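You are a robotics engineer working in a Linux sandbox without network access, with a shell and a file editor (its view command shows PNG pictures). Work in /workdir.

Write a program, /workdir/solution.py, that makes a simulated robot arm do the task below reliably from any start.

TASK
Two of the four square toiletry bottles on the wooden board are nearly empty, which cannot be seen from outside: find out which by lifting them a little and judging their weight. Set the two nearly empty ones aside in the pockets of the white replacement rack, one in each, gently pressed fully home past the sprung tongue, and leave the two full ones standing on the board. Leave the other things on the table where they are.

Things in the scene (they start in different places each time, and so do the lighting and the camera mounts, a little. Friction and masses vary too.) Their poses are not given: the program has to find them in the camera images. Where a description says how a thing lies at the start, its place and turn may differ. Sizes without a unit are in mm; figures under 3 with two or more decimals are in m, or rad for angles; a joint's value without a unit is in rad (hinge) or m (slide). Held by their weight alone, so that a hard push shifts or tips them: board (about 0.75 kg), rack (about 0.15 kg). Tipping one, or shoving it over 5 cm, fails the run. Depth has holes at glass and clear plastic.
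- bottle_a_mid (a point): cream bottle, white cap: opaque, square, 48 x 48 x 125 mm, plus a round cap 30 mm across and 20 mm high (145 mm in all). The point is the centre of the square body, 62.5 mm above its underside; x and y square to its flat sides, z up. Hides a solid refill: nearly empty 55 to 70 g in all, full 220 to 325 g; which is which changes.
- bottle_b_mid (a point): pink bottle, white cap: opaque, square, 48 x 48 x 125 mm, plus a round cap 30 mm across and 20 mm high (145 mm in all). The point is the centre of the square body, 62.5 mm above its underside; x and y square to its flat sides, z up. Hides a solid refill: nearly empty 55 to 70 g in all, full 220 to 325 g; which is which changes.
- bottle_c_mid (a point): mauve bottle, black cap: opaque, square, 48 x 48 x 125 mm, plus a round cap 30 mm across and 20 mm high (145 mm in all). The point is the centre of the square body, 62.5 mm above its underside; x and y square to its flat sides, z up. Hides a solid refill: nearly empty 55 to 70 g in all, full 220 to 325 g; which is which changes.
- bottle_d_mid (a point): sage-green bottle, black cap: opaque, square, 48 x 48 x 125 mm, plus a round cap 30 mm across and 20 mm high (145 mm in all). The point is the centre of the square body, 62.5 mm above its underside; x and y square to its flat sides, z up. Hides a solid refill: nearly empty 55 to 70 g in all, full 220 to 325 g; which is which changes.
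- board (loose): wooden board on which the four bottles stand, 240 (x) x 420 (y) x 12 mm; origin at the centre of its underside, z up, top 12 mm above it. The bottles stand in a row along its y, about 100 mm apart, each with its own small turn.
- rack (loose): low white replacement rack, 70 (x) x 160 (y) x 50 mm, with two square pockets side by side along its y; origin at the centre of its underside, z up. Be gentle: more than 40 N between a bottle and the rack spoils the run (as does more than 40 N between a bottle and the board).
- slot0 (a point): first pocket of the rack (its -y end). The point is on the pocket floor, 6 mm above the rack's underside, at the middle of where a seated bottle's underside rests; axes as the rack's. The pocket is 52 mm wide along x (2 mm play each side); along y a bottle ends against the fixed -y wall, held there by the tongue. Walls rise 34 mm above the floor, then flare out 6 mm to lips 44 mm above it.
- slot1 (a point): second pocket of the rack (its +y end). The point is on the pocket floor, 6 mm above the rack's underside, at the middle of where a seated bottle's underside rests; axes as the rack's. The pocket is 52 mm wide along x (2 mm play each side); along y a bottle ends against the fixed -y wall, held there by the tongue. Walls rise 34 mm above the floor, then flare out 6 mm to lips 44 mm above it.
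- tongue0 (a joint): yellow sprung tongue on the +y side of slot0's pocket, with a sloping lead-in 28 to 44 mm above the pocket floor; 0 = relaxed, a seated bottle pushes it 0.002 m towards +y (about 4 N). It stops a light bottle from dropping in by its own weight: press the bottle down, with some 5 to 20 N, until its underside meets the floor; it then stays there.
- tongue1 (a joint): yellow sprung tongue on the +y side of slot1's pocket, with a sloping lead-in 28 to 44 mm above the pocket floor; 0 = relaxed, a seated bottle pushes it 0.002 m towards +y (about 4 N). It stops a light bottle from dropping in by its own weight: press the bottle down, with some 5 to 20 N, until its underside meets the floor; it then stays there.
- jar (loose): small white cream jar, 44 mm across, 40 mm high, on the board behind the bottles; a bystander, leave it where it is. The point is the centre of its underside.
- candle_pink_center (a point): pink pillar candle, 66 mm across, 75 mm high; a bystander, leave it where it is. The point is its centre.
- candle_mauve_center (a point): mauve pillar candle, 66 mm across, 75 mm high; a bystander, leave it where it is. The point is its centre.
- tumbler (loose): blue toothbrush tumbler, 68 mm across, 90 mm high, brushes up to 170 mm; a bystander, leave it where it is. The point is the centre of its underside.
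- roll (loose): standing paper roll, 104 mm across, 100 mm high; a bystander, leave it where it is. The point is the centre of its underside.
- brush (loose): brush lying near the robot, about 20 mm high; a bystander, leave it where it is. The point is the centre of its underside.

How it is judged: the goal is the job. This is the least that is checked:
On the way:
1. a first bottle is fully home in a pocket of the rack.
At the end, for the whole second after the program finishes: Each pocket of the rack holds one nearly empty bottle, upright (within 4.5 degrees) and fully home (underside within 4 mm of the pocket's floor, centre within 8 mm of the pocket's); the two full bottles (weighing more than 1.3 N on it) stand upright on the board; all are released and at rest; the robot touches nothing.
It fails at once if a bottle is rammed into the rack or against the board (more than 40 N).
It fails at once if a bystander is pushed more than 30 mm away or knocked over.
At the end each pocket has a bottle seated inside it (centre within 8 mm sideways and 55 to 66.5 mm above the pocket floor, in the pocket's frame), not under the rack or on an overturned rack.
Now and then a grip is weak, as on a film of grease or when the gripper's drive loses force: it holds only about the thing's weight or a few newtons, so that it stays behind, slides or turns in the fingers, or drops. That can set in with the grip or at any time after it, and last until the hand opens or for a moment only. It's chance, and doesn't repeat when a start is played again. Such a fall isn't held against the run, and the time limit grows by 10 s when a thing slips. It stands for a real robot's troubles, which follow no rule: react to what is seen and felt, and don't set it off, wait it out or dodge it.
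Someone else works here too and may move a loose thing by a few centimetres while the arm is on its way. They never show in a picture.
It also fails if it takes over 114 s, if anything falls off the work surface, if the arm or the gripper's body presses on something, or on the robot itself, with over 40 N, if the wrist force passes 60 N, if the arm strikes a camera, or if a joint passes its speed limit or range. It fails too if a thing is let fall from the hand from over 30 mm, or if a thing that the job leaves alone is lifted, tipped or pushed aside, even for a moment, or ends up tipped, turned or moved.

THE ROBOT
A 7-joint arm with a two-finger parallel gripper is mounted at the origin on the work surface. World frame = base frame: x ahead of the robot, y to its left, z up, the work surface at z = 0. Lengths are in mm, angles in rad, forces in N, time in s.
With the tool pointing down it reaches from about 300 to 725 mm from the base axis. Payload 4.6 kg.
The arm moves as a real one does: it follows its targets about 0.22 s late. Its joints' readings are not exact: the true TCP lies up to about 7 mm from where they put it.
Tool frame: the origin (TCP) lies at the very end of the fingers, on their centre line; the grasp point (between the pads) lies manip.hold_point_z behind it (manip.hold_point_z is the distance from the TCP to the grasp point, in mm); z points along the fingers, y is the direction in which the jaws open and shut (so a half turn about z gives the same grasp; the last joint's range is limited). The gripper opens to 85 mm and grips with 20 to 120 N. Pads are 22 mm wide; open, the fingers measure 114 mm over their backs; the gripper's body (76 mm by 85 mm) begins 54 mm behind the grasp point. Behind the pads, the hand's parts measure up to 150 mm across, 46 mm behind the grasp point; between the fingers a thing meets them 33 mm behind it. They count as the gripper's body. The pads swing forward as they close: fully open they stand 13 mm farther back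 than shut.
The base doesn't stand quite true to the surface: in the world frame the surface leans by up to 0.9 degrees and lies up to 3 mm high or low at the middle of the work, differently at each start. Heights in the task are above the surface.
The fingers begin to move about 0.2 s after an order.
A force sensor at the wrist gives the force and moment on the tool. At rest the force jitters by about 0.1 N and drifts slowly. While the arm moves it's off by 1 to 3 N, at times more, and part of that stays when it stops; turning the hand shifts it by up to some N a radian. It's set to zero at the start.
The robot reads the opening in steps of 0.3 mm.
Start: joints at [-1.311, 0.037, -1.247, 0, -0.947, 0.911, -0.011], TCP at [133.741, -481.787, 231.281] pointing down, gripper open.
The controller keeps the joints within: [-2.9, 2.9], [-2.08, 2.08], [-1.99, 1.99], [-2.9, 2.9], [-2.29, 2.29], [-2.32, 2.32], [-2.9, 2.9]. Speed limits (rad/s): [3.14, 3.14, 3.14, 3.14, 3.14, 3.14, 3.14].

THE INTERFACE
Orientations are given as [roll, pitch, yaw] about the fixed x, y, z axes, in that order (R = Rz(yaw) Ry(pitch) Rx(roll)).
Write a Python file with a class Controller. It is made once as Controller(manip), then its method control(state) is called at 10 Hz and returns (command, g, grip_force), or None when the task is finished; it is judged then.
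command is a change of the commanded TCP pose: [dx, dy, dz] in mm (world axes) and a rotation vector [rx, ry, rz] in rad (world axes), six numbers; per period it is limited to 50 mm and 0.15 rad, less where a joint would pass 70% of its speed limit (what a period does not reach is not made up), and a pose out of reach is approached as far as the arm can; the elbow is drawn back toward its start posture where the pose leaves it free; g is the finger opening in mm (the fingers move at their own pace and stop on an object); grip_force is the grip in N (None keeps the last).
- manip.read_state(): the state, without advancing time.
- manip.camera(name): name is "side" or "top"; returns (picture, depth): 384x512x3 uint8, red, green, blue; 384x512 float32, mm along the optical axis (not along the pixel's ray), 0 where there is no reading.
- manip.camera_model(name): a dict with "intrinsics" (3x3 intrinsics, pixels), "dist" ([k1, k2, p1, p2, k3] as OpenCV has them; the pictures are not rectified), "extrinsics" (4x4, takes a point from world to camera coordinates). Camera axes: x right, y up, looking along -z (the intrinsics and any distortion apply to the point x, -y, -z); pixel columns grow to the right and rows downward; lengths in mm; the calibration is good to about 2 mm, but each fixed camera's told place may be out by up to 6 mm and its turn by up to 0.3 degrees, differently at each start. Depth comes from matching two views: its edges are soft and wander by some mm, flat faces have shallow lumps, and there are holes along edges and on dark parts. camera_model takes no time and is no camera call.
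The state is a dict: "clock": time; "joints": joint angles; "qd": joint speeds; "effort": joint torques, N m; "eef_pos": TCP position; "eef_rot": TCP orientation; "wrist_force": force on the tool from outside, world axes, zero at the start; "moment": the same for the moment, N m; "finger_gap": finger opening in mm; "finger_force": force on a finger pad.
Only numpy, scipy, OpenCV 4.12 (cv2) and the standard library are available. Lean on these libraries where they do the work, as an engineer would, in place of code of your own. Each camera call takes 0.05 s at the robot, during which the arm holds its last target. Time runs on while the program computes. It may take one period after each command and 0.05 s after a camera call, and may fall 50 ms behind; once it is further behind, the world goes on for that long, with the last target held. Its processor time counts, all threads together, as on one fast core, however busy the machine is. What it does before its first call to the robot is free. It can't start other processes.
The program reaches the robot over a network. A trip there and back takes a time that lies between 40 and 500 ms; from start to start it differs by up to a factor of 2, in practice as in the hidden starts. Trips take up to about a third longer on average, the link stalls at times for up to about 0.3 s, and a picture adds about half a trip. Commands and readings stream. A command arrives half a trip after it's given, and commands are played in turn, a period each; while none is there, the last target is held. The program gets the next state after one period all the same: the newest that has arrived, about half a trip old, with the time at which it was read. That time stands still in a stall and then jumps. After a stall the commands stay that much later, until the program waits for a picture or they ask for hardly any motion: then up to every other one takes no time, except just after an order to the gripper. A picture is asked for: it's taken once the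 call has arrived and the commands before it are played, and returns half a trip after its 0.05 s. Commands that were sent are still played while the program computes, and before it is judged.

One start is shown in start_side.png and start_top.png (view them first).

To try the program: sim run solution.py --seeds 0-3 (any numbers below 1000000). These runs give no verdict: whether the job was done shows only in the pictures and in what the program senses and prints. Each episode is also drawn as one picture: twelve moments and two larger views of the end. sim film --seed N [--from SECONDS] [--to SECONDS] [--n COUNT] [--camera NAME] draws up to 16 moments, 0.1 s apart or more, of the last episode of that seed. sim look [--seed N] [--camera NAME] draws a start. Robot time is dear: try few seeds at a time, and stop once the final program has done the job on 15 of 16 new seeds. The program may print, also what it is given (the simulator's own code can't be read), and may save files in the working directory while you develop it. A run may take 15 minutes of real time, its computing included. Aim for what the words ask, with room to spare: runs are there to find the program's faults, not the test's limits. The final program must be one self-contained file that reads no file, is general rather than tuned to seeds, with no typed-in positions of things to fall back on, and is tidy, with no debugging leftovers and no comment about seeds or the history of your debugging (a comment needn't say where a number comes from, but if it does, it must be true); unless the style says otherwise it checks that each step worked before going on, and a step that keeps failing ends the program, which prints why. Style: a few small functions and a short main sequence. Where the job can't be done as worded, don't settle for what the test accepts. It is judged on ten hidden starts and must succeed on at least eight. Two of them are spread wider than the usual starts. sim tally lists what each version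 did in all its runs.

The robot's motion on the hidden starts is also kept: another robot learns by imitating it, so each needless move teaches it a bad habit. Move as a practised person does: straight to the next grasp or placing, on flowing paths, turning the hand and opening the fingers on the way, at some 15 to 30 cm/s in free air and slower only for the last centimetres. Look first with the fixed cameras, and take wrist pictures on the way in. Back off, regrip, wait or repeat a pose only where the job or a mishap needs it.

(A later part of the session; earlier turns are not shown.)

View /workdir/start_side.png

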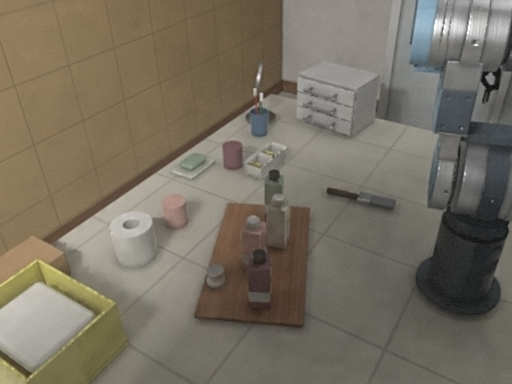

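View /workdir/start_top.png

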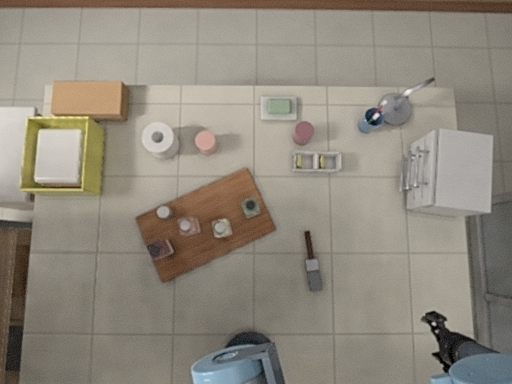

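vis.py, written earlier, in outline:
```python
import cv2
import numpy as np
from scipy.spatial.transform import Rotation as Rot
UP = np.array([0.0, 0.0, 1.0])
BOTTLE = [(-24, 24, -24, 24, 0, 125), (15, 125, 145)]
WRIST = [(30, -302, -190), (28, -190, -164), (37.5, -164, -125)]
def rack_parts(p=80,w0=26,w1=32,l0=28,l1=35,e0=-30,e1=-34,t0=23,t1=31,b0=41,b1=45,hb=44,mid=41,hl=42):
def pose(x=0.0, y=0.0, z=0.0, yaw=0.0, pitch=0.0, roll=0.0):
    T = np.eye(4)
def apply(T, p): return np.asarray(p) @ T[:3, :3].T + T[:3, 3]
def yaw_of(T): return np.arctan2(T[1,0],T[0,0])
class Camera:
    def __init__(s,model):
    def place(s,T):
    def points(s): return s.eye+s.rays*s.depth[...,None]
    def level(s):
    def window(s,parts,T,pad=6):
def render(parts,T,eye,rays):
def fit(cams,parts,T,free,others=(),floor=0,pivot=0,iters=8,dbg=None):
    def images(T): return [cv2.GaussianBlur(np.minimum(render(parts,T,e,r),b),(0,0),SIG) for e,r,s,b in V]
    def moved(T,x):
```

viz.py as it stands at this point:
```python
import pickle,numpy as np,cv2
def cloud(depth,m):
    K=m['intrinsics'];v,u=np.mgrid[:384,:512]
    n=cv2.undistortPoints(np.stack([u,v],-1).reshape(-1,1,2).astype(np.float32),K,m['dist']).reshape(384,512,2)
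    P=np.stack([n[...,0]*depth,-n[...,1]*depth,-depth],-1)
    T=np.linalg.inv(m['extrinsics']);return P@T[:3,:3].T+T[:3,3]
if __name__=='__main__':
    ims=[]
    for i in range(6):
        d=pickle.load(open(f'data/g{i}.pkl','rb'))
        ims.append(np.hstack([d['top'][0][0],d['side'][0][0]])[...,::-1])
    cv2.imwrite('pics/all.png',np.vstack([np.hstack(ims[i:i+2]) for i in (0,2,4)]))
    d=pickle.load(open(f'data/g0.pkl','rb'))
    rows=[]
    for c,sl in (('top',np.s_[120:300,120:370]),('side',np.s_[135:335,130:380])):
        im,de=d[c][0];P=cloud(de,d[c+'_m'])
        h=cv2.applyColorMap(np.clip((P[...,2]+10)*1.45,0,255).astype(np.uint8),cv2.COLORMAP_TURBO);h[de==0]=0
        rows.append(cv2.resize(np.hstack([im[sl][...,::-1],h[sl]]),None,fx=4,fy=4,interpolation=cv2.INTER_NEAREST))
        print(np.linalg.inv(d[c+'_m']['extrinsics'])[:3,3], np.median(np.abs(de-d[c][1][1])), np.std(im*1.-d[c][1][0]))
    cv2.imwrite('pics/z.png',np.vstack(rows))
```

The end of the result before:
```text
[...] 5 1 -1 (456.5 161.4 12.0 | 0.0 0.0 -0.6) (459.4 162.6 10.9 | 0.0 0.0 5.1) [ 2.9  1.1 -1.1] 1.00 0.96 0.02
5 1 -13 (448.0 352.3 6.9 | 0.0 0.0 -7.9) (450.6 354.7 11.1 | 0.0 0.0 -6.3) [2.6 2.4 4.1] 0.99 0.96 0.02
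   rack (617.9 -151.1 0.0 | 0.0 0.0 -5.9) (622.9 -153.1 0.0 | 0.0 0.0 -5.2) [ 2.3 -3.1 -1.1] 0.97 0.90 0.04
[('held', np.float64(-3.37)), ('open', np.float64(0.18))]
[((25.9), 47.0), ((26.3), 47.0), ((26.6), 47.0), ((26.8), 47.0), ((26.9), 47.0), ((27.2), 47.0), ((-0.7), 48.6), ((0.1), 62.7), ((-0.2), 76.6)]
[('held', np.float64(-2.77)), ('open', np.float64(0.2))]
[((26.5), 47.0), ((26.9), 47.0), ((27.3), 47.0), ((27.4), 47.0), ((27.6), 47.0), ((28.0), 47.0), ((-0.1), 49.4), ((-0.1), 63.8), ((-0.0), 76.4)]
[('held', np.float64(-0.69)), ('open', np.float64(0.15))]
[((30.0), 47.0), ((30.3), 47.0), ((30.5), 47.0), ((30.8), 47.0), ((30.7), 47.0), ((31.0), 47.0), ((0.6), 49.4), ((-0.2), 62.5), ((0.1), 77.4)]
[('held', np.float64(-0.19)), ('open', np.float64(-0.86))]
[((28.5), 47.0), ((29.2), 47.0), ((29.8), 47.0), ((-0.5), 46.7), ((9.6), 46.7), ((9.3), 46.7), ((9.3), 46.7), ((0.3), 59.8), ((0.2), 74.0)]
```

```bash
cd /workdir; cat > t2.py <<'E'
import pickle,time,vis
from vis import *
np.set_printoptions(precision=1,suppress=True,linewidth=250)
S=pickle.load(open('data/S.pkl','rb'))
def parts(p=80,w0=26,w1=31,l0=29,l1=35,e0=-29,e1=-33,t0=23,t1=31,b0=41,b1=45,hb=44,mid=41,hl=42,tw=20,th=48):
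    s=p/2;y0=-s+e1;y1=s+b1
    P=[(-w1,w1,-s+e0,y1,0,6),(-w1,w1,s+b0,s+b1,0,hb),(-w1,w1,-s+mid,s-24,0,hl)]
    for g in(-1,1):
        P+=[(*sorted((g*w0,g*w1)),-s+e0,y1,0,hl),(*sorted((g*l0,g*l1)),y0,y1,hl,50),(-tw,tw,g*s+t0,g*s+t1,6,th),(-l1,l1,g*s+e1,g*s-27,hl,50)]
    P+=[(-w1,w1,-s+e0,-s-24,0,hl)]
    return P
K=dict(p=80,w0=26,w1=31,l0=29,l1=35,e0=-29,e1=-33,t0=23,t1=31,b0=41,b1=45,hb=44,mid=41,hl=42,tw=20,th=48)
items=[[C[c],T,o] for C,a,s,o in S for c,T in(('top',a),('side',s))]
def cost(K):
    t=0
    for c,T,o in items:
        w=c.window([(-36,36,-76,88,0,50)],T);rays=c.rays[w];seen=c.depth[w];b=(-c.eye[2]/rays[...,2]).astype(np.float32)
        for p,U in o+[(parts(**K),T)]: b=np.minimum(b,render(p,U,c.eye,rays))
        im=cv2.GaussianBlur(b,(0,0),vis.SIG);r=(seen-im)/6
        t+=np.log1p(r[seen>0]**2/4).sum()
    return t
for rd in range(8):
    for it in items: it[1]=fit([it[0]],parts(**K),it[1],[0,1,3],it[2])[0]
    best=cost(K)
    for k in K:
        for d in(1,-1):
            while (c:=cost({**K,k:K[k]+d}))<best-.5: best=c;K[k]+=d
    print(best,K)
for s in(.9,1,1.1,1.2,1.3,1.4,1.6): vis.SIG=s;print(s,cost(K))
vis.SIG=1.2
for a,b in zip(items[::2],items[1::2]): print(fmt(a[1]),fmt(b[1]))
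d=pickle.load(open('data/e0.pkl','rb'))
c=Camera(d['models']['side']);c.depth=d['pics'][0][2][1];L=c.level()
for tag,n,(im,de),st in d['pics'][2:]:
    if n!='side':continue
    c.depth=de;T=inv(L)@pose(*st['eef_pos'],*st['eef_rot'][::-1])
    U,q,_=fit([c],WRIST,T,[0,1,2],floor=None);print(tag,U[:3,3]-T[:3,3],q,end=' ')
    b=pose(*(T[:3,3]-[0,0,103 if tag!='hover' else 185]),st['eef_rot'][2]);B,q,_=fit([c],BOTTLE,b,[0,1,2,3],floor=12 if tag!='rack' else None);print(B[:3,3]-U[:3,3],fmt(B),q,_)
E
OMP_NUM_THREADS=1 python3 t2.py
```

```text
7359.0537 {'p': 79, 'w0': 27, 'w1': 30, 'l0': 30, 'l1': 34, 'e0': -32, 'e1': -29, 't0': 25, 't1': 31, 'b0': 42, 'b1': 44, 'hb': 43, 'mid': 41, 'hl': 44, 'tw': 19, 'th': 47}
7107.885 {'p': 79, 'w0': 27, 'w1': 30, 'l0': 30, 'l1': 34, 'e0': -34, 'e1': -29, 't0': 25, 't1': 32, 'b0': 41, 'b1': 44, 'hb': 42, 'mid': 42, 'hl': 44, 'tw': 19, 'th': 46}
7087.9844 {'p': 79, 'w0': 26, 'w1': 30, 'l0': 30, 'l1': 34, 'e0': -34, 'e1': -29, 't0': 25, 't1': 32, 'b0': 41, 'b1': 44, 'hb': 41, 'mid': 42, 'hl': 43, 'tw': 19, 'th': 46}
7094.5063 {'p': 79, 'w0': 26, 'w1': 30, 'l0': 30, 'l1': 34, 'e0': -34, 'e1': -29, 't0': 24, 't1': 32, 'b0': 40, 'b1': 44, 'hb': 40, 'mid': 42, 'hl': 43, 'tw': 18, 'th': 46}
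7071.4365 {'p': 80, 'w0': 26, 'w1': 30, 'l0': 30, 'l1': 34, 'e0': -34, 'e1': -29, 't0': 24, 't1': 32, 'b0': 40, 'b1': 44, 'hb': 39, 'mid': 42, 'hl': 42, 'tw': 18, 'th': 46}
7085.3135 {'p': 80, 'w0': 26, 'w1': 30, 'l0': 30, 'l1': 34, 'e0': -34, 'e1': -29, 't0': 24, 't1': 33, 'b0': 40, 'b1': 44, 'hb': 39, 'mid': 42, 'hl': 42, 'tw': 18, 'th': 45}
7062.323 {'p': 80, 'w0': 26, 'w1': 30, 'l0': 30, 'l1': 34, 'e0': -34, 'e1': -29, 't0': 23, 't1': 33, 'b0': 40, 'b1': 44, 'hb': 39, 'mid': 42, 'hl': 42, 'tw': 18, 'th': 45}
7067.9395 {'p': 80, 'w0': 26, 'w1': 30, 'l0': 30, 'l1': 34, 'e0': -34, 'e1': -29, 't0': 23, 't1': 33, 'b0': 40, 'b1': 44, 'hb': 39, 'mid': 42, 'hl': 42, 'tw': 18, 'th': 45}
0.9 7404.958
1 7201.974
1.1 7089.6694
1.2 7067.9395
1.3 7133.3047
1.4 7278.426
1.6 7774.413
(622.3 -203.9 0.0 | 0.0 0.0 8.7) (624.6 -201.5 0.0 | 0.0 0.0 10.9)
(510.2 -188.7 0.0 | 0.0 0.0 -4.9) (511.7 -189.3 0.0 | 0.0 0.0 -4.0)
(592.3 -240.5 0.0 | 0.0 0.0 0.2) (592.7 -245.4 0.0 | 0.0 0.0 -0.3)
(445.9 -313.5 0.0 | 0.0 0.0 9.0) (450.9 -310.5 0.0 | 0.0 0.0 9.5)
(520.8 -305.0 0.0 | 0.0 0.0 -8.8) (525.3 -309.8 0.0 | 0.0 0.0 -8.4)
(618.1 -151.6 0.0 | 0.0 0.0 -5.2) (620.5 -152.1 0.0 | 0.0 0.0 -4.7)
hover [-1.9 -0.9 -1.8] 0.8326666666666667 [   0.1   -0.1 -188.6] (366.2 297.5 12.7 | 0.0 0.0 -84.7) 0.9634649381261049 0.01767825574543312
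held [-1.4 -0.5 -1.9] 0.8403739612188366 [ -3.7  -0.8 -99.6] (363.2 296.4 29.6 | 0.0 0.0 -91.0) 0.7980549199084668 0.04919908466819222
hover [-1.3 -0.5 -0.8] 0.8780959752321982 [   1.1   -2.8 -190.7] (403.9 193.4 12.4 | 0.0 0.0 -69.4) 0.7015825169555389 0.010550113036925395
held [-0.9  0.2 -1.3] 0.867450344548034 [  -2.2   -4.3 -107.3] (401.5 191.7 23.3 | 0.0 0.0 -69.8) 0.6575342465753424 0.05912040374909877
hover [-2.2 -0.8 -1.3] 0.8244561140285072 [   1.7   -1.7 -189.4] (417.2 111.4 13.7 | 0.0 0.0 -79.5) 0.6772968868640851 0.011389521640091117
held [-0.5 -0.9 -1. ] 0.8081023454157783 [  -0.8   -1.3 -103.5] (416.7 110.7 27.9 | 0.0 0.0 -85.0) 0.5524822695035461 0.08652482269503546
hover [-2.2 -1.1 -2. ] 0.8780487804878049 [   2.1    0.2 -191.6] (465.4 24.3 11.5 | 0.0 0.0 -74.2) 0.47244094488188976 0.0265748031496063
held [-2.1 -0.8 -2. ] 0.8668292682926829 [  -4.3    1.  -106.4] (459.6 24.5 24.8 | 0.0 0.0 -87.3) 0.45240101095197977 0.05728727885425442
rack [-0.1 -0.8 -0. ] 0.793029490616622 [  -0.9   -1.9 -112.8] (514.2 -185.7 69.8 | 0.0 0.0 -98.6) 0.8579545454545454 0.020833333333333332
```

```bash
cd /workdir; cat > solution.py <<'E'
"""Weigh four bottles by lifting them and press the two light ones into the rack.

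Poses are 4x4 matrices in the table frame: the side camera's world, levelled so that the
work surface is z = 0. Steps that move the arm are generators yielding a command per period.
"""
from dataclasses import dataclass

import cv2
import numpy as np
from numpy.linalg import inv, norm
from scipy.optimize import linear_sum_assignment
from scipy.spatial.distance import cdist
from scipy.spatial.transform import Rotation, Slerp

# Shapes are lists of boxes (x0, x1, y0, y1, z0, z1) and cylinders about z (radius, z0, z1).
BOTTLE = [(-24, 24, -24, 24, 0, 125), (15, 125, 145)]
RACK = [(-30, 30, -74, 84, 0, 6), (-30, 30, 80, 84, 0, 40),      # origin midway between pockets
        (-30, -26, -74, 84, 0, 42), (26, 30, -74, 84, 0, 42),
        (-34, -30, -69, 84, 42, 50), (30, 34, -69, 84, 42, 50),
        (-30, 30, -74, -64, 0, 42), (-34, 34, -69, -67, 42, 50), (-18, 18, -17, -7, 6, 45),
        (-30, 30, 2, 16, 0, 42), (-34, 34, 11, 13, 42, 50), (-18, 18, 63, 73, 6, 45)]
WRIST = [(30, -302, -190), (28, -190, -164), (37.5, -164, -125)]  # tool frame

POCKET_Y = (-40, 40)
BOARD_Z, FLOOR_Z, LIP_Z = 12, 6, 50
GRASP_Z, HOVER_Z = 97, 165      # TCP above a bottle's underside
CARRY_Z = 78                    # a carried bottle's underside above the table
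LIFT = 12
OPEN, SHUT, GRIP_N = 85, 36, 20
LIGHT_N, FULL_N = 1.25, 1.7     # a weight between these is measured again
FAST, NEAR = 280, 130           # mm/s
TURN_RATE = 1.2                 # rad/s
PERIOD = 0.1
MAX_MISHAPS = 5


class Mishap(Exception):
    """A step did not work; the scene has to be looked at afresh."""


class Failure(Exception):
    """The job cannot go on."""


@dataclass(eq=False)
class Bottle:
    pose: np.ndarray            # at the middle of the underside
    full: bool = None
    pocket: int = None
    seated: bool = False


# ---------------------------------------------------------------- geometry

def pose(x=0.0, y=0.0, z=0.0, yaw=0.0, pitch=0.0, roll=0.0):
    T = np.eye(4)
    T[:3, :3] = Rotation.from_euler("xyz", [roll, pitch, yaw]).as_matrix()
    T[:3, 3] = x, y, z
    return T


def apply(T, points):
    return np.asarray(points) @ T[:3, :3].T + T[:3, 3]


def shifted(T, offset):
    return pose(*offset) @ T


def at_height(T, z):
    return shifted(T, (0, 0, z - T[2, 3]))


def yaw_of(T):
    return np.arctan2(T[1, 0], T[0, 0])


def tilt_of(T):
    return np.arccos(np.clip(T[2, 2], -1, 1))


def apart(A, B):
    return norm(A[:2, 3] - B[:2, 3])


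def wrap(angle, period=2 * np.pi):
    return (angle + period / 2) % period - period / 2


def blend(A, B, share, yaw_share):
    """An upright pose part of the way from A to B."""
    return pose(*(A[:3, 3] + share * (B[:3, 3] - A[:3, 3])),
                yaw_of(A) + yaw_share * wrap(yaw_of(B) - yaw_of(A), np.pi / 2))


def trajectory(start, legs, ramp=5):
    """Poses, one per period, through legs of (pose, speed), with rounded corners and ends."""
    poses = np.array([start] + [T for T, _ in legs])
    turns = Rotation.from_matrix(poses[:, :3, :3])
    spans = np.maximum(norm(np.diff(poses[:, :3, 3], axis=0), axis=1) / [v for _, v in legs],
                       (turns[1:] * turns[:-1].inv()).magnitude() / TURN_RATE)
    knots = np.r_[0, np.cumsum(spans + 1e-6)]
    times = np.clip(np.arange(2 - ramp, knots[-1] / PERIOD + ramp) * PERIOD, 0, knots[-1])
    tracks = [np.interp(times, knots, c) for c in poses[:, :3, 3].T] + [times]
    *place, progress = [np.convolve(t, np.ones(ramp) / ramp, "valid") for t in tracks]
    path = np.tile(np.eye(4), (len(progress), 1, 1))
    path[:, :3, 3] = np.transpose(place)
    path[:, :3, :3] = Slerp(knots, turns)(np.clip(progress, 0, knots[-1])).as_matrix()
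    return path


# ---------------------------------------------------------------- vision

class Camera:
    def __init__(self, manip, name):
        self.manip, self.name = manip, name
        model = manip.camera_model(name)
        self.lens = model["intrinsics"], model["dist"]
        pixels = np.dstack(np.mgrid[:384, :512][::-1]).astype(np.float32)
        flat = cv2.undistortPoints(pixels.reshape(-1, 1, 2), *self.lens).reshape(384, 512, 2)
        self.own_rays = np.dstack([flat, np.ones((384, 512))])
        self.place(inv(model["extrinsics"]) @ np.diag([1, -1, -1, 1]))

    def place(self, T):
        self.pose, self.eye = T, T[:3, 3].astype(np.float32)
        self.rays = (self.own_rays @ T[:3, :3].T).astype(np.float32)

    def shoot(self):
        self.depth = self.manip.camera(self.name)[1]

    def points(self):
        """What was measured in and around the arm's reach."""
        p = (self.eye + self.rays * self.depth[..., None])[self.depth > 0]
        return p[(p[:, 0] > 180) & (p[:, 0] < 820) & (abs(p[:, 1]) < 540)]

    def level(self):
        """Move the camera so that it sees the table at z = 0; return the table's world pose."""
        p = self.points()[::7]
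        p = p[abs(p[:, 2]) < 30]
        rows, plane = np.c_[p[:, :2], np.ones(len(p))], np.array([0, 0, np.median(p[:, 2])])
        for band in (10, 6, 5, 4, 4, 4, 4, 4):
            near = abs(rows @ plane - p[:, 2]) < band
            plane = np.linalg.lstsq(rows[near], p[near, 2], rcond=None)[0]
        table = pose(z=plane[2], pitch=-plane[0], roll=plane[1])
        self.place(inv(table) @ self.pose)
        return table

    def window(self, shape, T, margin=6):
        boxes = np.array([p if len(p) == 6 else (-p[0], p[0]) * 2 + p[1:] for p in shape])
        limits = np.c_[boxes[:, ::2].min(0), boxes[:, 1::2].max(0)]
        corners = apply(inv(self.pose) @ T, np.reshape(np.meshgrid(*limits), (3, 8)).T)
        uv = cv2.projectPoints(corners, np.zeros(3), np.zeros(3), *self.lens)[0][:, 0]
        low = np.clip(uv.min(0) - margin, 0, [510, 382]).astype(int)
        high = np.maximum(uv.max(0) + margin, low + 2).astype(int)
        return np.s_[low[1]:high[1], low[0]:high[0]]


def render(shape, T, eye, rays, behind):
    """The depth image of a shape at pose T in front of the depth image `behind`."""
    start = apply(inv(T), eye).astype(np.float32)
    way = np.moveaxis(rays @ T[:3, :3].astype(np.float32), -1, 0) + np.float32(1e-12)
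    for part in shape:
        spans = [[(edge - start[2]) / way[2] for edge in part[-2:]]]
        if len(part) == 6:
            spans += [[(edge - start[i]) / way[i] for edge in part[2 * i:2 * i + 2]] for i in (0, 1)]
        else:
            run = way[0] ** 2 + way[1] ** 2
            mid = -(start[0] * way[0] + start[1] * way[1]) / run
            miss = (start[0] + mid * way[0]) ** 2 + (start[1] + mid * way[1]) ** 2
            half = np.sqrt(np.maximum(part[0] ** 2 - miss, 0) / run)
            spans.append([mid - half, mid + half])
        near = np.max([np.minimum(*s) for s in spans], axis=0)
        far = np.min([np.maximum(*s) for s in spans], axis=0)
        behind = np.where(near < far, np.minimum(behind, near), behind)
    return behind


@dataclass
class Fit:
    pose: np.ndarray
    support: int                # pixels that show the shape where it should be
    holes: float                # share of its unhidden pixels that see through it

    @property
    def good(self):
        return self.support > 60 and self.holes < 0.15

    @property
    def score(self):
        return self.support * (1 - 4 * self.holes)


def fit(cameras, shape, T, free, others=(), floor=0, pivot=0):
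    """Adjust T until the shape, blurred as the depth sensor blurs, matches the depth images.

    `free` names the adjustable motions in the shape's own frame: x, y, z, and turns w (yaw),
    p (pitch), r (roll) about a point at height `pivot`. `others` are (shape, pose) of things
    nearby, `floor` the height of the surface behind (None: take the background as measured).
    """
    views = []
    for camera in cameras:
        window = camera.window(shape, T)
        rays, seen = camera.rays[window], camera.depth[window]
        behind = (cv2.dilate(seen, np.ones((9, 9))) if floor is None
                  else (floor - camera.eye[2]) / rays[..., 2])
        for other in others:
            behind = render(*other, camera.eye, rays, behind)
        views.append((camera.eye, rays, behind, seen))
    steps = np.diag([1.5, 1.5, 1.5, 0.04, 0.02, 0.02])[["xyzwpr".index(c) for c in free]]

    def flat(images):
        return np.concatenate([image.ravel() for image in images])

    def draw(T):
        return [cv2.GaussianBlur(render(shape, T, *view[:3]), (0, 0), 1.2) for view in views]

    def nudged(step):
        return T @ pose(z=pivot) @ pose(*step) @ pose(z=-pivot)

    seen = flat(view[3] for view in views)
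    for narrow in (4, 4, 4, 2, 2, 2, 2, 2):
        images = draw(T)
        noise = 3 + 0.6 * flat(np.hypot(*np.gradient(image)) for image in images)
        error = (seen - flat(images)) / noise
        slopes = np.array([flat(draw(nudged(s))) - flat(draw(nudged(-s))) for s in steps]) / (2 * noise)
        weighted = slopes * (seen > 0) / (1 + (error / narrow) ** 2)
        change = np.linalg.solve(weighted @ slopes.T + np.eye(len(free)), weighted @ error)
        T = nudged(np.clip(1.3 * change, -4, 4) @ steps)
    covered = flat(render(shape, T, *view[:3]) < view[2] - 8 for view in views) & (seen > 0)
    support, holes = np.sum(abs(error[covered]) < 2), np.sum(error[covered] > 2)
    return Fit(T, support, holes / max(support + holes, 1))


def footprints(points, size, yaws, count, cell=4):
    """The best `count` separate places (score, pose) for a rectangle of `size` to cover the
    points while a border around it stays empty."""
    if len(points) == 0:
        return []
    origin = points[:, :2].min(0) - 120
    cells = ((points[:, :2] - origin) / cell).round().astype(int)
    grid = np.zeros(cells.max(0) + 120 // cell, np.float32)
    grid[tuple(cells.T)] = 1
    reach = int(norm(size) / 2 + 16) // cell
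    offsets = np.dstack(np.mgrid[-reach:reach + 1, -reach:reach + 1]) * cell
    scores = []
    for yaw in yaws:
        outside = (abs(offsets @ pose(yaw=yaw)[:2, :2]) - np.divide(size, 2)).max(-1)
        kernel = np.select([outside < 3, outside < 14], [1, -1]).astype(np.float32)
        scores.append(cv2.filter2D(grid, -1, kernel, borderType=cv2.BORDER_CONSTANT))
    best, found = np.max(scores, axis=0), []
    for _ in range(count):
        i, j = np.unravel_index(best.argmax(), best.shape)
        yaw = yaws[np.argmax([s[i, j] for s in scores])]
        found.append((best[i, j] * cell ** 2 / np.prod(size), pose(*(origin + cell * np.array([i, j])), 0, yaw)))
        cv2.circle(best, (int(j), int(i)), 44 // cell, -1, -1)
    return found


def between(points, low, high):
    return points[(points[:, 2] > low) & (points[:, 2] < high)]


def around(points, T, radius):
    return points[norm(points[:, :2] - T[:2, 3], axis=1) < radius]


def hand_shape(gap):
    """The gripper, roughly, in the tool frame."""
    shape, pad = WRIST[2:] + [(-19, 19, -38, 38, -125, -75)], gap / 2
    tip = -13 * (gap / OPEN) ** 2
    for side in (-1, 1):
        shape += [(-11, 11, *sorted((side * pad, side * (pad + 10))), tip - 38, tip),
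                  (-15, 15, *sorted((side * (pad + 4), side * (pad + 26))), -75, tip - 34),
                  (-12, 12, *sorted((side * 38, side * 66)), -105, -75)]
    return shape


class Scene:
    """Where the bottles, the rack and the other things are."""

    def __init__(self, manip):
        self.top, self.side = Camera(manip, "top"), Camera(manip, "side")
        self.bottles, self.rack, self.table = [], None, None

    def pocket(self, index):
        return self.rack @ pose(y=POCKET_Y[index], z=FLOOR_Z)

    def neighbours(self, bottle):
        return [(BOTTLE, b.pose) for b in self.bottles if b is not bottle] + [(RACK, self.rack)]

    def find_standing(self):
        """The poses of the standing bottles, from above."""
        found = []
        for cover, T in footprints(between(self.top.points(), 105, 200), (48, 48), np.arange(-4, 4) * np.pi / 16, 7):
            if cover > 0.5:
                result = fit([self.top], BOTTLE, at_height(T, BOARD_Z), "xyzw", floor=BOARD_Z)
                if result.good and result.support > 150:
                    found.append(result)
        return [f.pose for f in sorted(found, key=lambda f: -f.score)[:4]]

    def find_rack(self, camera, points, yaws, others):
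        places = footprints(points, (70, 160), yaws, 3)
        fits = [fit([camera], RACK, T @ pose(yaw=flip) @ pose(y=-5), "xyw", others)
                for _, T in places for flip in ((0, np.pi) if self.rack is None else (0,))]
        if self.rack is not None:
            fits.append(fit([camera], RACK, self.rack, "xyw", others))
        return max(fits, key=lambda f: f.score)

    def survey(self):
        """The first look: level and align the cameras, and find everything."""
        self.top.shoot()
        self.side.shoot()
        self.top.level()
        self.table = self.side.level()
        poses = self.find_standing()
        if len(poses) < 4:
            raise Failure(f"only {len(poses)} of the four bottles can be seen")
        shapes = [(BOTTLE, T) for T in poses]
        rack = self.find_rack(self.top, between(self.top.points(), 24, 58), np.arange(-12, 12) * np.pi / 24, shapes)
        if not rack.good:
            raise Failure("the rack cannot be seen")
        sideways = [fit([self.side], BOTTLE, T, "xyw", shapes[:i] + shapes[i + 1:], BOARD_Z).pose
                    for i, T in enumerate(poses)]
        shift = pose(*np.mean([S[:2, 3] - T[:2, 3] for S, T in zip(sideways, poses)], axis=0))
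        self.top.place(shift @ self.top.pose)
        self.rack = shift @ rack.pose
        self.bottles = [Bottle(at_height(blend(shift @ T, S, 0.5, 0.35), BOARD_Z)) for S, T in zip(sideways, poses)]
        self.bottles.sort(key=lambda b: apart(b.pose, self.rack))
        self.map_clutter()

    def map_clutter(self):
        points = between(self.top.points(), 24, 260)
        centres = [b.pose[:2, 3] for b in self.bottles] + [self.pocket(i)[:2, 3] for i in (0, 1)]
        self.clutter = points[cdist(points[:, :2], centres).min(1) > 55][::2]

    def obstacles(self, but=None):
        """Points on the tops of everything except one bottle."""
        top = [(x, y, 145) for x in (-24, 0, 24) for y in (-24, 0, 24)]
        return np.vstack([self.clutter] + [apply(b.pose, top) for b in self.bottles if b is not but])

    def refind_bottle(self, bottle, hand):
        """Update a standing bottle from the side picture; return how far it has moved."""
        old, others = bottle.pose, self.neighbours(bottle) + [hand]
        best = fit([self.side], BOTTLE, old, "xyw", others, old[2, 3])
        if best.good and apart(best.pose, old) < 6 and abs(wrap(yaw_of(best.pose) - yaw_of(old))) < 0.25:
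            bottle.pose = blend(old, best.pose, 0.5, 0.2)
            return 0
        shoulders = between(around(self.side.points(), old, 100), old[2, 3] + 105, old[2, 3] + 150)
        fits = [fit([self.side], BOTTLE, pose(*T[:2, 3], old[2, 3], yaw_of(old) + turn), "xyw", others, old[2, 3])
                for _, T in footprints(shoulders, (48, 48), [yaw_of(old)], 3) for turn in (-0.5, 0, 0.5)]
        fits = [f for f in fits + [best] if f.good and apart(f.pose, old) < 65]
        if not fits:
            raise Mishap("a bottle is no longer where it stood")
        nearest = min(fits, key=lambda f: apart(f.pose, old))
        bottle.pose = max((f for f in fits if apart(f.pose, nearest.pose) < 20), key=lambda f: f.score).pose
        return apart(bottle.pose, old)

    def refind_rack(self, held, hand):
        """Update the rack from the side picture; return how far it has moved."""
        old = self.rack
        others = [(BOTTLE, b.pose) for b in self.bottles if not b.seated] + [hand]
        shape = RACK + [(-24, 24, POCKET_Y[b.pocket] - 24, POCKET_Y[b.pocket] + 24, FLOOR_Z, FLOOR_Z + 125)
                        for b in self.bottles if b.seated]
        best = fit([self.side], shape, old, "xyw", others)
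        if best.good and apart(best.pose, old) < 8 and abs(wrap(yaw_of(best.pose) - yaw_of(old))) < 0.07:
            self.rack = blend(old, best.pose, 0.6, 0.3)
            return 0
        points = between(around(self.side.points(), old, 160), 24, 58)
        for _, T in footprints(points, (70, 160), yaw_of(old) + np.linspace(-0.4, 0.4, 9), 3):
            best = max(best, fit([self.side], shape, T @ pose(y=-5), "xyw", others), key=lambda f: f.score)
        best = fit([self.side], shape, best.pose, "xyw", others)
        if not best.good:
            raise Mishap("the rack is no longer where it stood")
        self.rack = best.pose
        for b in self.bottles:
            if b.seated:
                b.pose = self.pocket(b.pocket)
        return apart(self.rack, old)


# ---------------------------------------------------------------- the arm

class Arm:
    def __init__(self, manip, scene, state):
        self.manip, self.scene, self.state = manip, scene, state
        self.gap = OPEN
        self.bias = np.zeros(3)     # where the side camera sees the hand, less where the joints put it
        self.target = self.home = self.measured

    @property
    def measured(self):
        world = pose(*self.state["eef_pos"], *self.state["eef_rot"][::-1])
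        return shifted(inv(self.scene.table) @ world, self.bias)

    @property
    def lag(self):
        return norm(self.measured[:3, 3] - self.target[:3, 3])

    @property
    def force(self):
        return self.state["wrist_force"]

    @property
    def hand(self):
        return hand_shape(self.state["finger_gap"]), self.measured

    def step(self, T):
        axes = self.scene.table[:3, :3]
        turn = Rotation.from_matrix(T[:3, :3] @ self.target[:3, :3].T).as_rotvec()
        command = np.r_[axes @ (T[:3, 3] - self.target[:3, 3]), axes @ turn]
        self.target = T
        yield command, self.gap, GRIP_N
        if self.gap == SHUT and self.state["finger_gap"] < 42:
            raise Mishap("the bottle is not between the fingers")

    def hold(self, periods):
        for _ in range(periods):
            yield from self.step(self.target)

    def until(self, done, complaint):
        for _ in range(30):
            if done():
                return
            yield from self.hold(1)
        raise Mishap(complaint)

    def move(self, *legs, ramp=5):
        start = self.force
        for T in trajectory(self.target, legs, ramp):
            yield from self.step(T)
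            if norm(self.force - start) > 25:
                yield from self.step(shifted(self.measured, (0, 0, 3)))
                raise Mishap("the hand ran into something")

    def look(self):
        """Come to rest, take a side picture and correct the hand's place by it."""
        yield from self.hold(3)
        self.scene.side.shoot()
        self.state = self.manip.read_state()
        wrist = fit([self.scene.side], WRIST, self.measured, "xyz", floor=None)
        change = wrist.pose[:3, 3] - self.measured[:3, 3]
        if wrist.good and norm(self.bias + change) < 22:
            self.bias = self.bias + change
            self.target = shifted(self.target, change)

    def feel(self, count=4):
        """The mean upward force at rest."""
        yield from self.until(lambda: self.lag < 1.5, "the arm does not reach its target")
        readings = {}
        while len(readings) < count:
            readings[self.state["clock"]] = self.force[2]
            yield from self.hold(1)
        return np.mean(list(readings.values()))

    def shut(self):
        self.gap = SHUT
        yield from self.until(lambda: self.state["finger_gap"] < 51, "the fingers do not close on the bottle")

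    def release(self):
        self.gap = OPEN
        yield from self.until(lambda: self.state["finger_gap"] > 56, "the fingers do not open")

    def press(self, lowest, enough, lead, rest, centre=False):
        """Go down until the force is `enough` more than `rest` (True) or the TCP is at `lowest`.

        The target never leads the hand by more than `lead`, which bounds the force however late
        the readings come. With `centre` the hand gives way to sideways forces."""
        while self.force[2] - rest[2] < enough:
            z = self.target[2, 3]
            if z <= lowest + 0.01:
                return False
            push = (self.force - rest)[:2]
            give = push / norm(push) * min(0.05 * (norm(push) - 3), 0.3) if centre and norm(push) > 3 else (0, 0)
            drop = np.clip(z - max(self.measured[2, 3] - lead, lowest), 0, lead / 4)
            yield from self.step(shifted(self.target, (*give, -drop)))
        return True


# ---------------------------------------------------------------- the job

GRASP = pose(z=GRASP_Z, yaw=-np.pi / 2, roll=np.pi)     # the tool in a bottle's frame: jaws along x


def wrist_angle(tool):
    """The last joint's angle for a tool pose that points down."""
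    return wrap(np.arctan2(tool[1, 3], tool[0, 3]) - yaw_of(tool))


def facing(scene, arm, bottle):
    """The bottle's pose, turned by quarters so that the open fingers have room on its x sides."""
    tall = between(scene.obstacles(bottle), bottle.pose[2, 3] + GRASP_Z - 15, np.inf)

    def cost(T):
        room = cdist(apply(T, [(-52, 0, 0), (52, 0, 0)])[:, :2], tall[:, :2]).min()
        angle = wrist_angle(T @ GRASP)
        return (max(0, 50 - room) / 10 + abs(angle - wrist_angle(arm.target))
                + abs(angle - wrist_angle(scene.rack @ GRASP)) + 100 * (abs(angle) > 2.8))
    return min((bottle.pose @ pose(yaw=k * np.pi / 2) for k in range(4)), key=cost)


def travel(scene, arm, goal):
    """Take the empty hand to a pose, over whatever stands in the way."""
    start, points = arm.target, scene.obstacles()
    line = np.linspace(start[:2, 3], goal[:2, 3], 20)
    near = points[cdist(points[:, :2], line).min(1) < 80]
    clear = near[:, 2].max(initial=0) + 20
    legs = [(at_height(start, clear), 1.5 * NEAR)] if start[2, 3] < clear else []
    if goal[2, 3] < clear - 8:
        legs.append((at_height(goal, clear), FAST))
    yield from arm.move(*legs, (goal, FAST))


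def reach(scene, arm, bottle):
    """Bring the open fingers round a standing bottle, making sure of its place from just above."""
    for _ in range(3):
        yield from travel(scene, arm, facing(scene, arm, bottle) @ pose(z=HOVER_Z - GRASP_Z) @ GRASP)
        yield from arm.look()
        if scene.refind_bottle(bottle, arm.hand) < 10:
            break
    else:
        raise Mishap("the bottle does not stay in place")
    bottle.pose = facing(scene, arm, bottle)
    yield from arm.move((bottle.pose @ pose(z=45) @ GRASP, NEAR), (bottle.pose @ GRASP, 0.7 * NEAR), ramp=4)


def see_grip(scene, arm, bottle, floor):
    """The tool's pose in the held bottle's frame, as the side camera sees it."""
    others = scene.neighbours(bottle) + [arm.hand]
    best = max((fit([scene.side], BOTTLE, arm.measured @ inv(GRASP) @ pose(z=-slide), "yzr", others, floor, GRASP_Z)
                for slide in (0, 14)), key=lambda f: f.score)
    if not best.good:
        raise Mishap("the bottle cannot be seen in the hand")
    return inv(best.pose) @ arm.measured


def weigh(scene, arm, bottle):
    """Grip the bottle, lift it a little and return its weight, None if it did not come along."""
    empty = yield from arm.feel(3)
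    yield from arm.shut()
    yield from arm.move((shifted(arm.target, (0, 0, LIFT)), 50), ramp=3)
    weight = empty - (yield from arm.feel())
    print("weight", weight)
    if weight < FULL_N:
        scene.side.shoot()
        grip = see_grip(scene, arm, bottle, BOARD_Z)
        print("grip", grip[:3, 3], tilt_of(grip @ inv(GRASP)))
        if grip[2, 3] > GRASP_Z + 0.6 * LIFT or weight < 0.2:
            return None
    return weight


def set_down(arm, bottle):
    rest, level = arm.force, (bottle.pose @ GRASP)[2, 3]
    yield from arm.move((at_height(arm.target, level + 2), 20), ramp=3)
    yield from arm.until(lambda: arm.lag < 2.5 or arm.force[2] - rest[2] > 3, "the arm does not come down")
    if not (yield from arm.press(level - 6, 2, 1.2, rest)):
        raise Mishap("no surface under the bottle")
    yield from arm.release()


def carry(scene, arm, bottle, goal):
    """Take the held bottle to `goal`: straight, round the taller things, or else over them."""
    start, points = arm.target, scene.obstacles(bottle)
    tall = between(points, CARRY_Z - 15, np.inf)[:, :2]
    way = (goal[:3, 3] - start[:3, 3]) * [1, 1, 0] / apart(goal, start)
    across = np.cross(way, [0, 0, 1])
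    needed = min(55, cdist([start[:2, 3], goal[:2, 3]], tall).min() - 3)
    up = at_height(start, goal[2, 3])
    routes = [[(shifted(up, 30 * way - [0, 0, 20]), 1.5 * NEAR), (shifted(up, 70 * way), FAST)]]
    routes += [[(shifted(up, side * across + ahead * way), 1.5 * NEAR), (shifted(goal, side * across / 2 - 90 * way), FAST)]
               for side in (60, -60, 90, -90, 120, -120, 150) for ahead in (40, 0)]
    for legs in routes:
        path = trajectory(start, legs + [(goal, FAST)])[:, :2, 3]
        if cdist(path, tall).min() >= needed and 300 < norm(path, axis=1).min() and norm(path, axis=1).max() < 725:
            break
    else:
        over = 170 + 30 + GRASP_Z
        legs = [(at_height(start, over), FAST), (at_height(goal, over), FAST)]
    yield from arm.move(*legs, (goal, FAST))


def insert(scene, arm, bottle):
    """Carry the held bottle to a free pocket and press it home."""
    index = min({0, 1} - {b.pocket for b in scene.bottles})
    grip = GRASP
    yield from carry(scene, arm, bottle, at_height(scene.pocket(index), CARRY_Z) @ grip)
    for _ in range(3):
        yield from arm.look()
        seen = see_grip(scene, arm, bottle, None)
        slip = seen @ inv(grip)
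        print("grip", seen[:3, 3], tilt_of(slip), slip[:3, 3], arm.bias)
        slipped = norm(slip[:3, 3]) > 8 or tilt_of(slip) > 0.1
        grip = seen if slipped else grip
        bottle.pose = arm.measured @ inv(grip)
        if scene.refind_rack(bottle, arm.hand) < 10 and tilt_of(bottle.pose) < 0.1:
            break
        yield from arm.move((at_height(scene.pocket(index), CARRY_Z) @ grip, NEAR))
    else:
        raise Mishap("the bottle cannot be lined up with the pocket")
    bottle.pocket, rest = index, arm.force
    yield from arm.move((at_height(scene.pocket(index), LIP_Z + 5) @ grip, 60), ramp=3)
    yield from arm.until(lambda: arm.lag < 6, "the arm does not come down")
    yield from push_home(scene, arm, bottle, grip, rest)


def push_home(scene, arm, bottle, grip, rest):
    home = (scene.pocket(bottle.pocket) @ grip)[2, 3]
    for lowest, lead in ((home + 26, 4), (home + 6, 10)):
        if (yield from arm.press(lowest, 14, lead, rest, True)):
            raise Mishap("the bottle jams in the pocket")
    yield from arm.until(lambda: arm.lag < 3, "the arm does not come down")
    if not (yield from arm.press(home - 28, 10, 1.5, rest, True)):
        raise Mishap("no floor under the bottle")
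    print("seated at", arm.measured[2, 3] - home, (inv(scene.pocket(bottle.pocket)) @ arm.measured @ inv(grip))[:2, 3])
    yield from arm.release()
    bottle.pose, bottle.seated = scene.pocket(bottle.pocket), True


def job(scene, arm):
    while sum(b.seated for b in scene.bottles) < 2:
        bottle = next(b for b in scene.bottles if not (b.full or b.seated))
        yield from reach(scene, arm, bottle)
        weight = yield from weigh(scene, arm, bottle)
        if weight is not None and weight < LIGHT_N:
            yield from insert(scene, arm, bottle)
        else:
            bottle.full = weight is not None and weight > FULL_N
            yield from set_down(arm, bottle)
    yield from arm.move((shifted(arm.target, (0, 0, 90)), NEAR))
    yield from arm.look()


class Controller:
    def __init__(self, manip):
        self.manip, self.scene, self.arm = manip, Scene(manip), None

    def control(self, state):
        try:
            if self.arm is None:
                self.scene.survey()
                self.arm = Arm(self.manip, self.scene, state)
                self.steps = job(self.scene, self.arm)
            self.arm.state = state
            return next(self.steps, None)
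        except (Failure, Mishap) as reason:
            print("Stopped:", reason)
            return None
E
cat > mkdev.py <<'E'
import sys
tail='''

import pickle as _pk, os as _os
np.set_printoptions(precision=2,suppress=True,linewidth=200)
_C=Controller
class _M:
    def __init__(s,m,f): s.m=m;s.f=f;s.hold_point_z=m.hold_point_z
    def camera_model(s,n): return s.m.camera_model(n)
    def read_state(s): return s.m.read_state()
    def camera(s,n):
        r=s.m.camera(n);_pk.dump(('pic',n,r,s.m.read_state()),s.f);return r
class Controller(_C):
    def __init__(s,m):
        k=abs(m.camera_model('top')['extrinsics'][:3,3].sum())
        s.name='/workdir/data/r%d.pkl'%(k*100);print(s.name)
        s.f=open(s.name,'wb',buffering=0);_pk.dump(('models',{c:m.camera_model(c) for c in('top','side')}),s.f)
        super().__init__(_M(m,s.f))
    def control(s,st):
        r=super().control(st)
        g=getattr(s,'steps',None);names=[]
        while g is not None and g.gi_frame is not None: names.append(g.__name__);g=g.gi_yieldfrom
        if s.arm: _pk.dump(('st','/'.join(names[1:-1]),st,s.arm.target,s.arm.measured,s.arm.gap),s.f)
        return r
'''
extra=open(sys.argv[1]).read() if len(sys.argv)>1 else ''
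open('dev.py','w').write(open('solution.py').read()+extra+tail)
E
cat > lg.py <<'E'
import pickle,sys,numpy as np
np.set_printoptions(precision=1,suppress=True,linewidth=200)
def load(f):
    f=open(f,'rb');o=[]
    try:
        while 1:o.append(pickle.load(f))
    except Exception: return o
if __name__=='__main__':
    L=load(sys.argv[1]);pat=sys.argv[2] if len(sys.argv)>2 else None;last=None
    import re
    for e in L:
        if e[0]=='pic' and not pat: print('   pic',e[1])
        if e[0]!='st':continue
        _,n,st,T,M,g=e
        if (pat and re.search(pat,n)) or (not pat and n!=last): print('%.2f'%st['clock'],n,T[:3,3],M[:3,3]-T[:3,3],st['wrist_force'],'%.1f %.0f'%(st['finger_gap'],st['finger_force']))
        last=n
E
cat > t3.py <<'E'
import pickle,time,numpy as np
from solution import *
from vis import fmt
class M:
    def __init__(s,g,j):s.g=g;s.j=j
    def camera_model(s,n):return s.g[n+'_m']
    def camera(s,n):return s.g[n][s.j]
for i in range(6):
    g=pickle.load(open(f'data/g{i}.pkl','rb'));S=Scene(M(g,0));t=time.time();S.survey();print('%.2f'%(time.time()-t),fmt(S.rack),[fmt(b.pose) for b in S.bottles],len(S.clutter))
E
OMP_NUM_THREADS=1 python3 t3.py
cat > x_fuse.py <<'E'

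def job(scene, arm):
    for bottle in scene.bottles[:2]:
        yield from reach(scene, arm, bottle)
        yield from weigh(scene, arm, bottle)
        yield from arm.move((shifted(arm.target,(0,0,-10)),20))
        yield from arm.hold(5)
        r=yield from arm.press(arm.target[2,3]-12,30,2.0,arm.force)
        yield from arm.release()
E
python3 mkdev.py x_fuse.py; sim run dev.py --seeds 1-2
```

```text
0.81 (623.9 -204.1 0.0 | 0.0 0.0 8.7) ['(472.8 13.8 12.0 | 0.0 0.0 -11.1)', '(455.0 112.4 12.0 | 0.0 0.0 -18.2)', '(465.9 213.8 12.0 | 0.0 0.0 -13.3)', '(501.7 313.6 12.0 | 0.0 0.0 3.5)'] 2165
0.79 (509.1 -190.3 0.0 | 0.0 0.0 -4.9) ['(466.8 23.2 12.0 | 0.0 0.0 18.7)', '(417.1 112.0 12.0 | 0.0 0.0 8.9)', '(404.3 195.1 12.0 | 0.0 0.0 33.0)', '(366.6 297.1 12.0 | 0.0 0.0 3.8)'] 2163
0.78 (592.4 -248.6 0.0 | 0.0 0.0 0.2) ['(680.2 58.4 12.0 | 0.0 0.0 27.9)', '(658.1 144.4 12.0 | 0.0 0.0 18.0)', '(611.1 245.8 12.0 | 0.0 0.0 3.0)', '(583.8 326.7 12.0 | 0.0 0.0 2.2)'] 1718
0.81 (449.8 -309.6 0.0 | 0.0 0.0 8.8) ['(594.2 36.3 12.0 | 0.0 0.0 23.5)', '(602.8 136.8 12.0 | 0.0 0.0 9.6)', '(552.7 235.0 12.0 | 0.0 0.0 6.6)', '(514.1 329.1 12.0 | 0.0 0.0 34.3)'] 2125
0.56 (523.2 -308.0 0.0 | 0.0 0.0 -8.9) ['(506.0 -113.3 12.0 | 0.0 0.0 -6.4)', '(533.1 -13.3 12.0 | 0.0 0.0 -16.3)', '(518.8 93.8 12.0 | 0.0 0.0 -10.3)', '(561.7 191.6 12.0 | 0.0 0.0 -3.7)'] 2237
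0.74 (620.5 -150.7 0.0 | 0.0 0.0 -5.1) ['(476.5 51.9 12.0 | 0.0 0.0 20.8)', '(458.3 163.2 12.0 | 0.0 0.0 0.8)', '(466.7 264.6 12.0 | 0.0 0.0 -10.8)', '(450.6 353.1 12.0 | 0.0 0.0 -9.1)'] 2229
seed 1: stopped at 114.01 s: out of time (114.01 s, 0.44 s of it while the program computed)
  peaks (forces smoothed over 0.04 s; joint_speed as a share of its limit): {'wrist_N': 23.85, 'joint_speed': 0.25}
  printed:
    /workdir/data/r172424.pkl
    weight 3.264651247951883
seed 2: stopped at 114.01 s: out of time (114.01 s, 0.35 s of it while the program computed)
  peaks (forces smoothed over 0.04 s; joint_speed as a share of its limit): {'wrist_N': 29.87, 'joint_speed': 0.3}
  printed:
    /workdir/data/r166773.pkl
    weight 0.40195664144519916
    grip [-0.    0.6  94.72] 0.05462503426393509
    weight 0.6209925584164461
    grip [ 0.    1.1  96.99] 0.0009098155477301005
seed 1 drawn, picture: /workdir/pics/film_10_1.png
seed 2 drawn, picture: /workdir/pics/film_10_2.png
2 run
```

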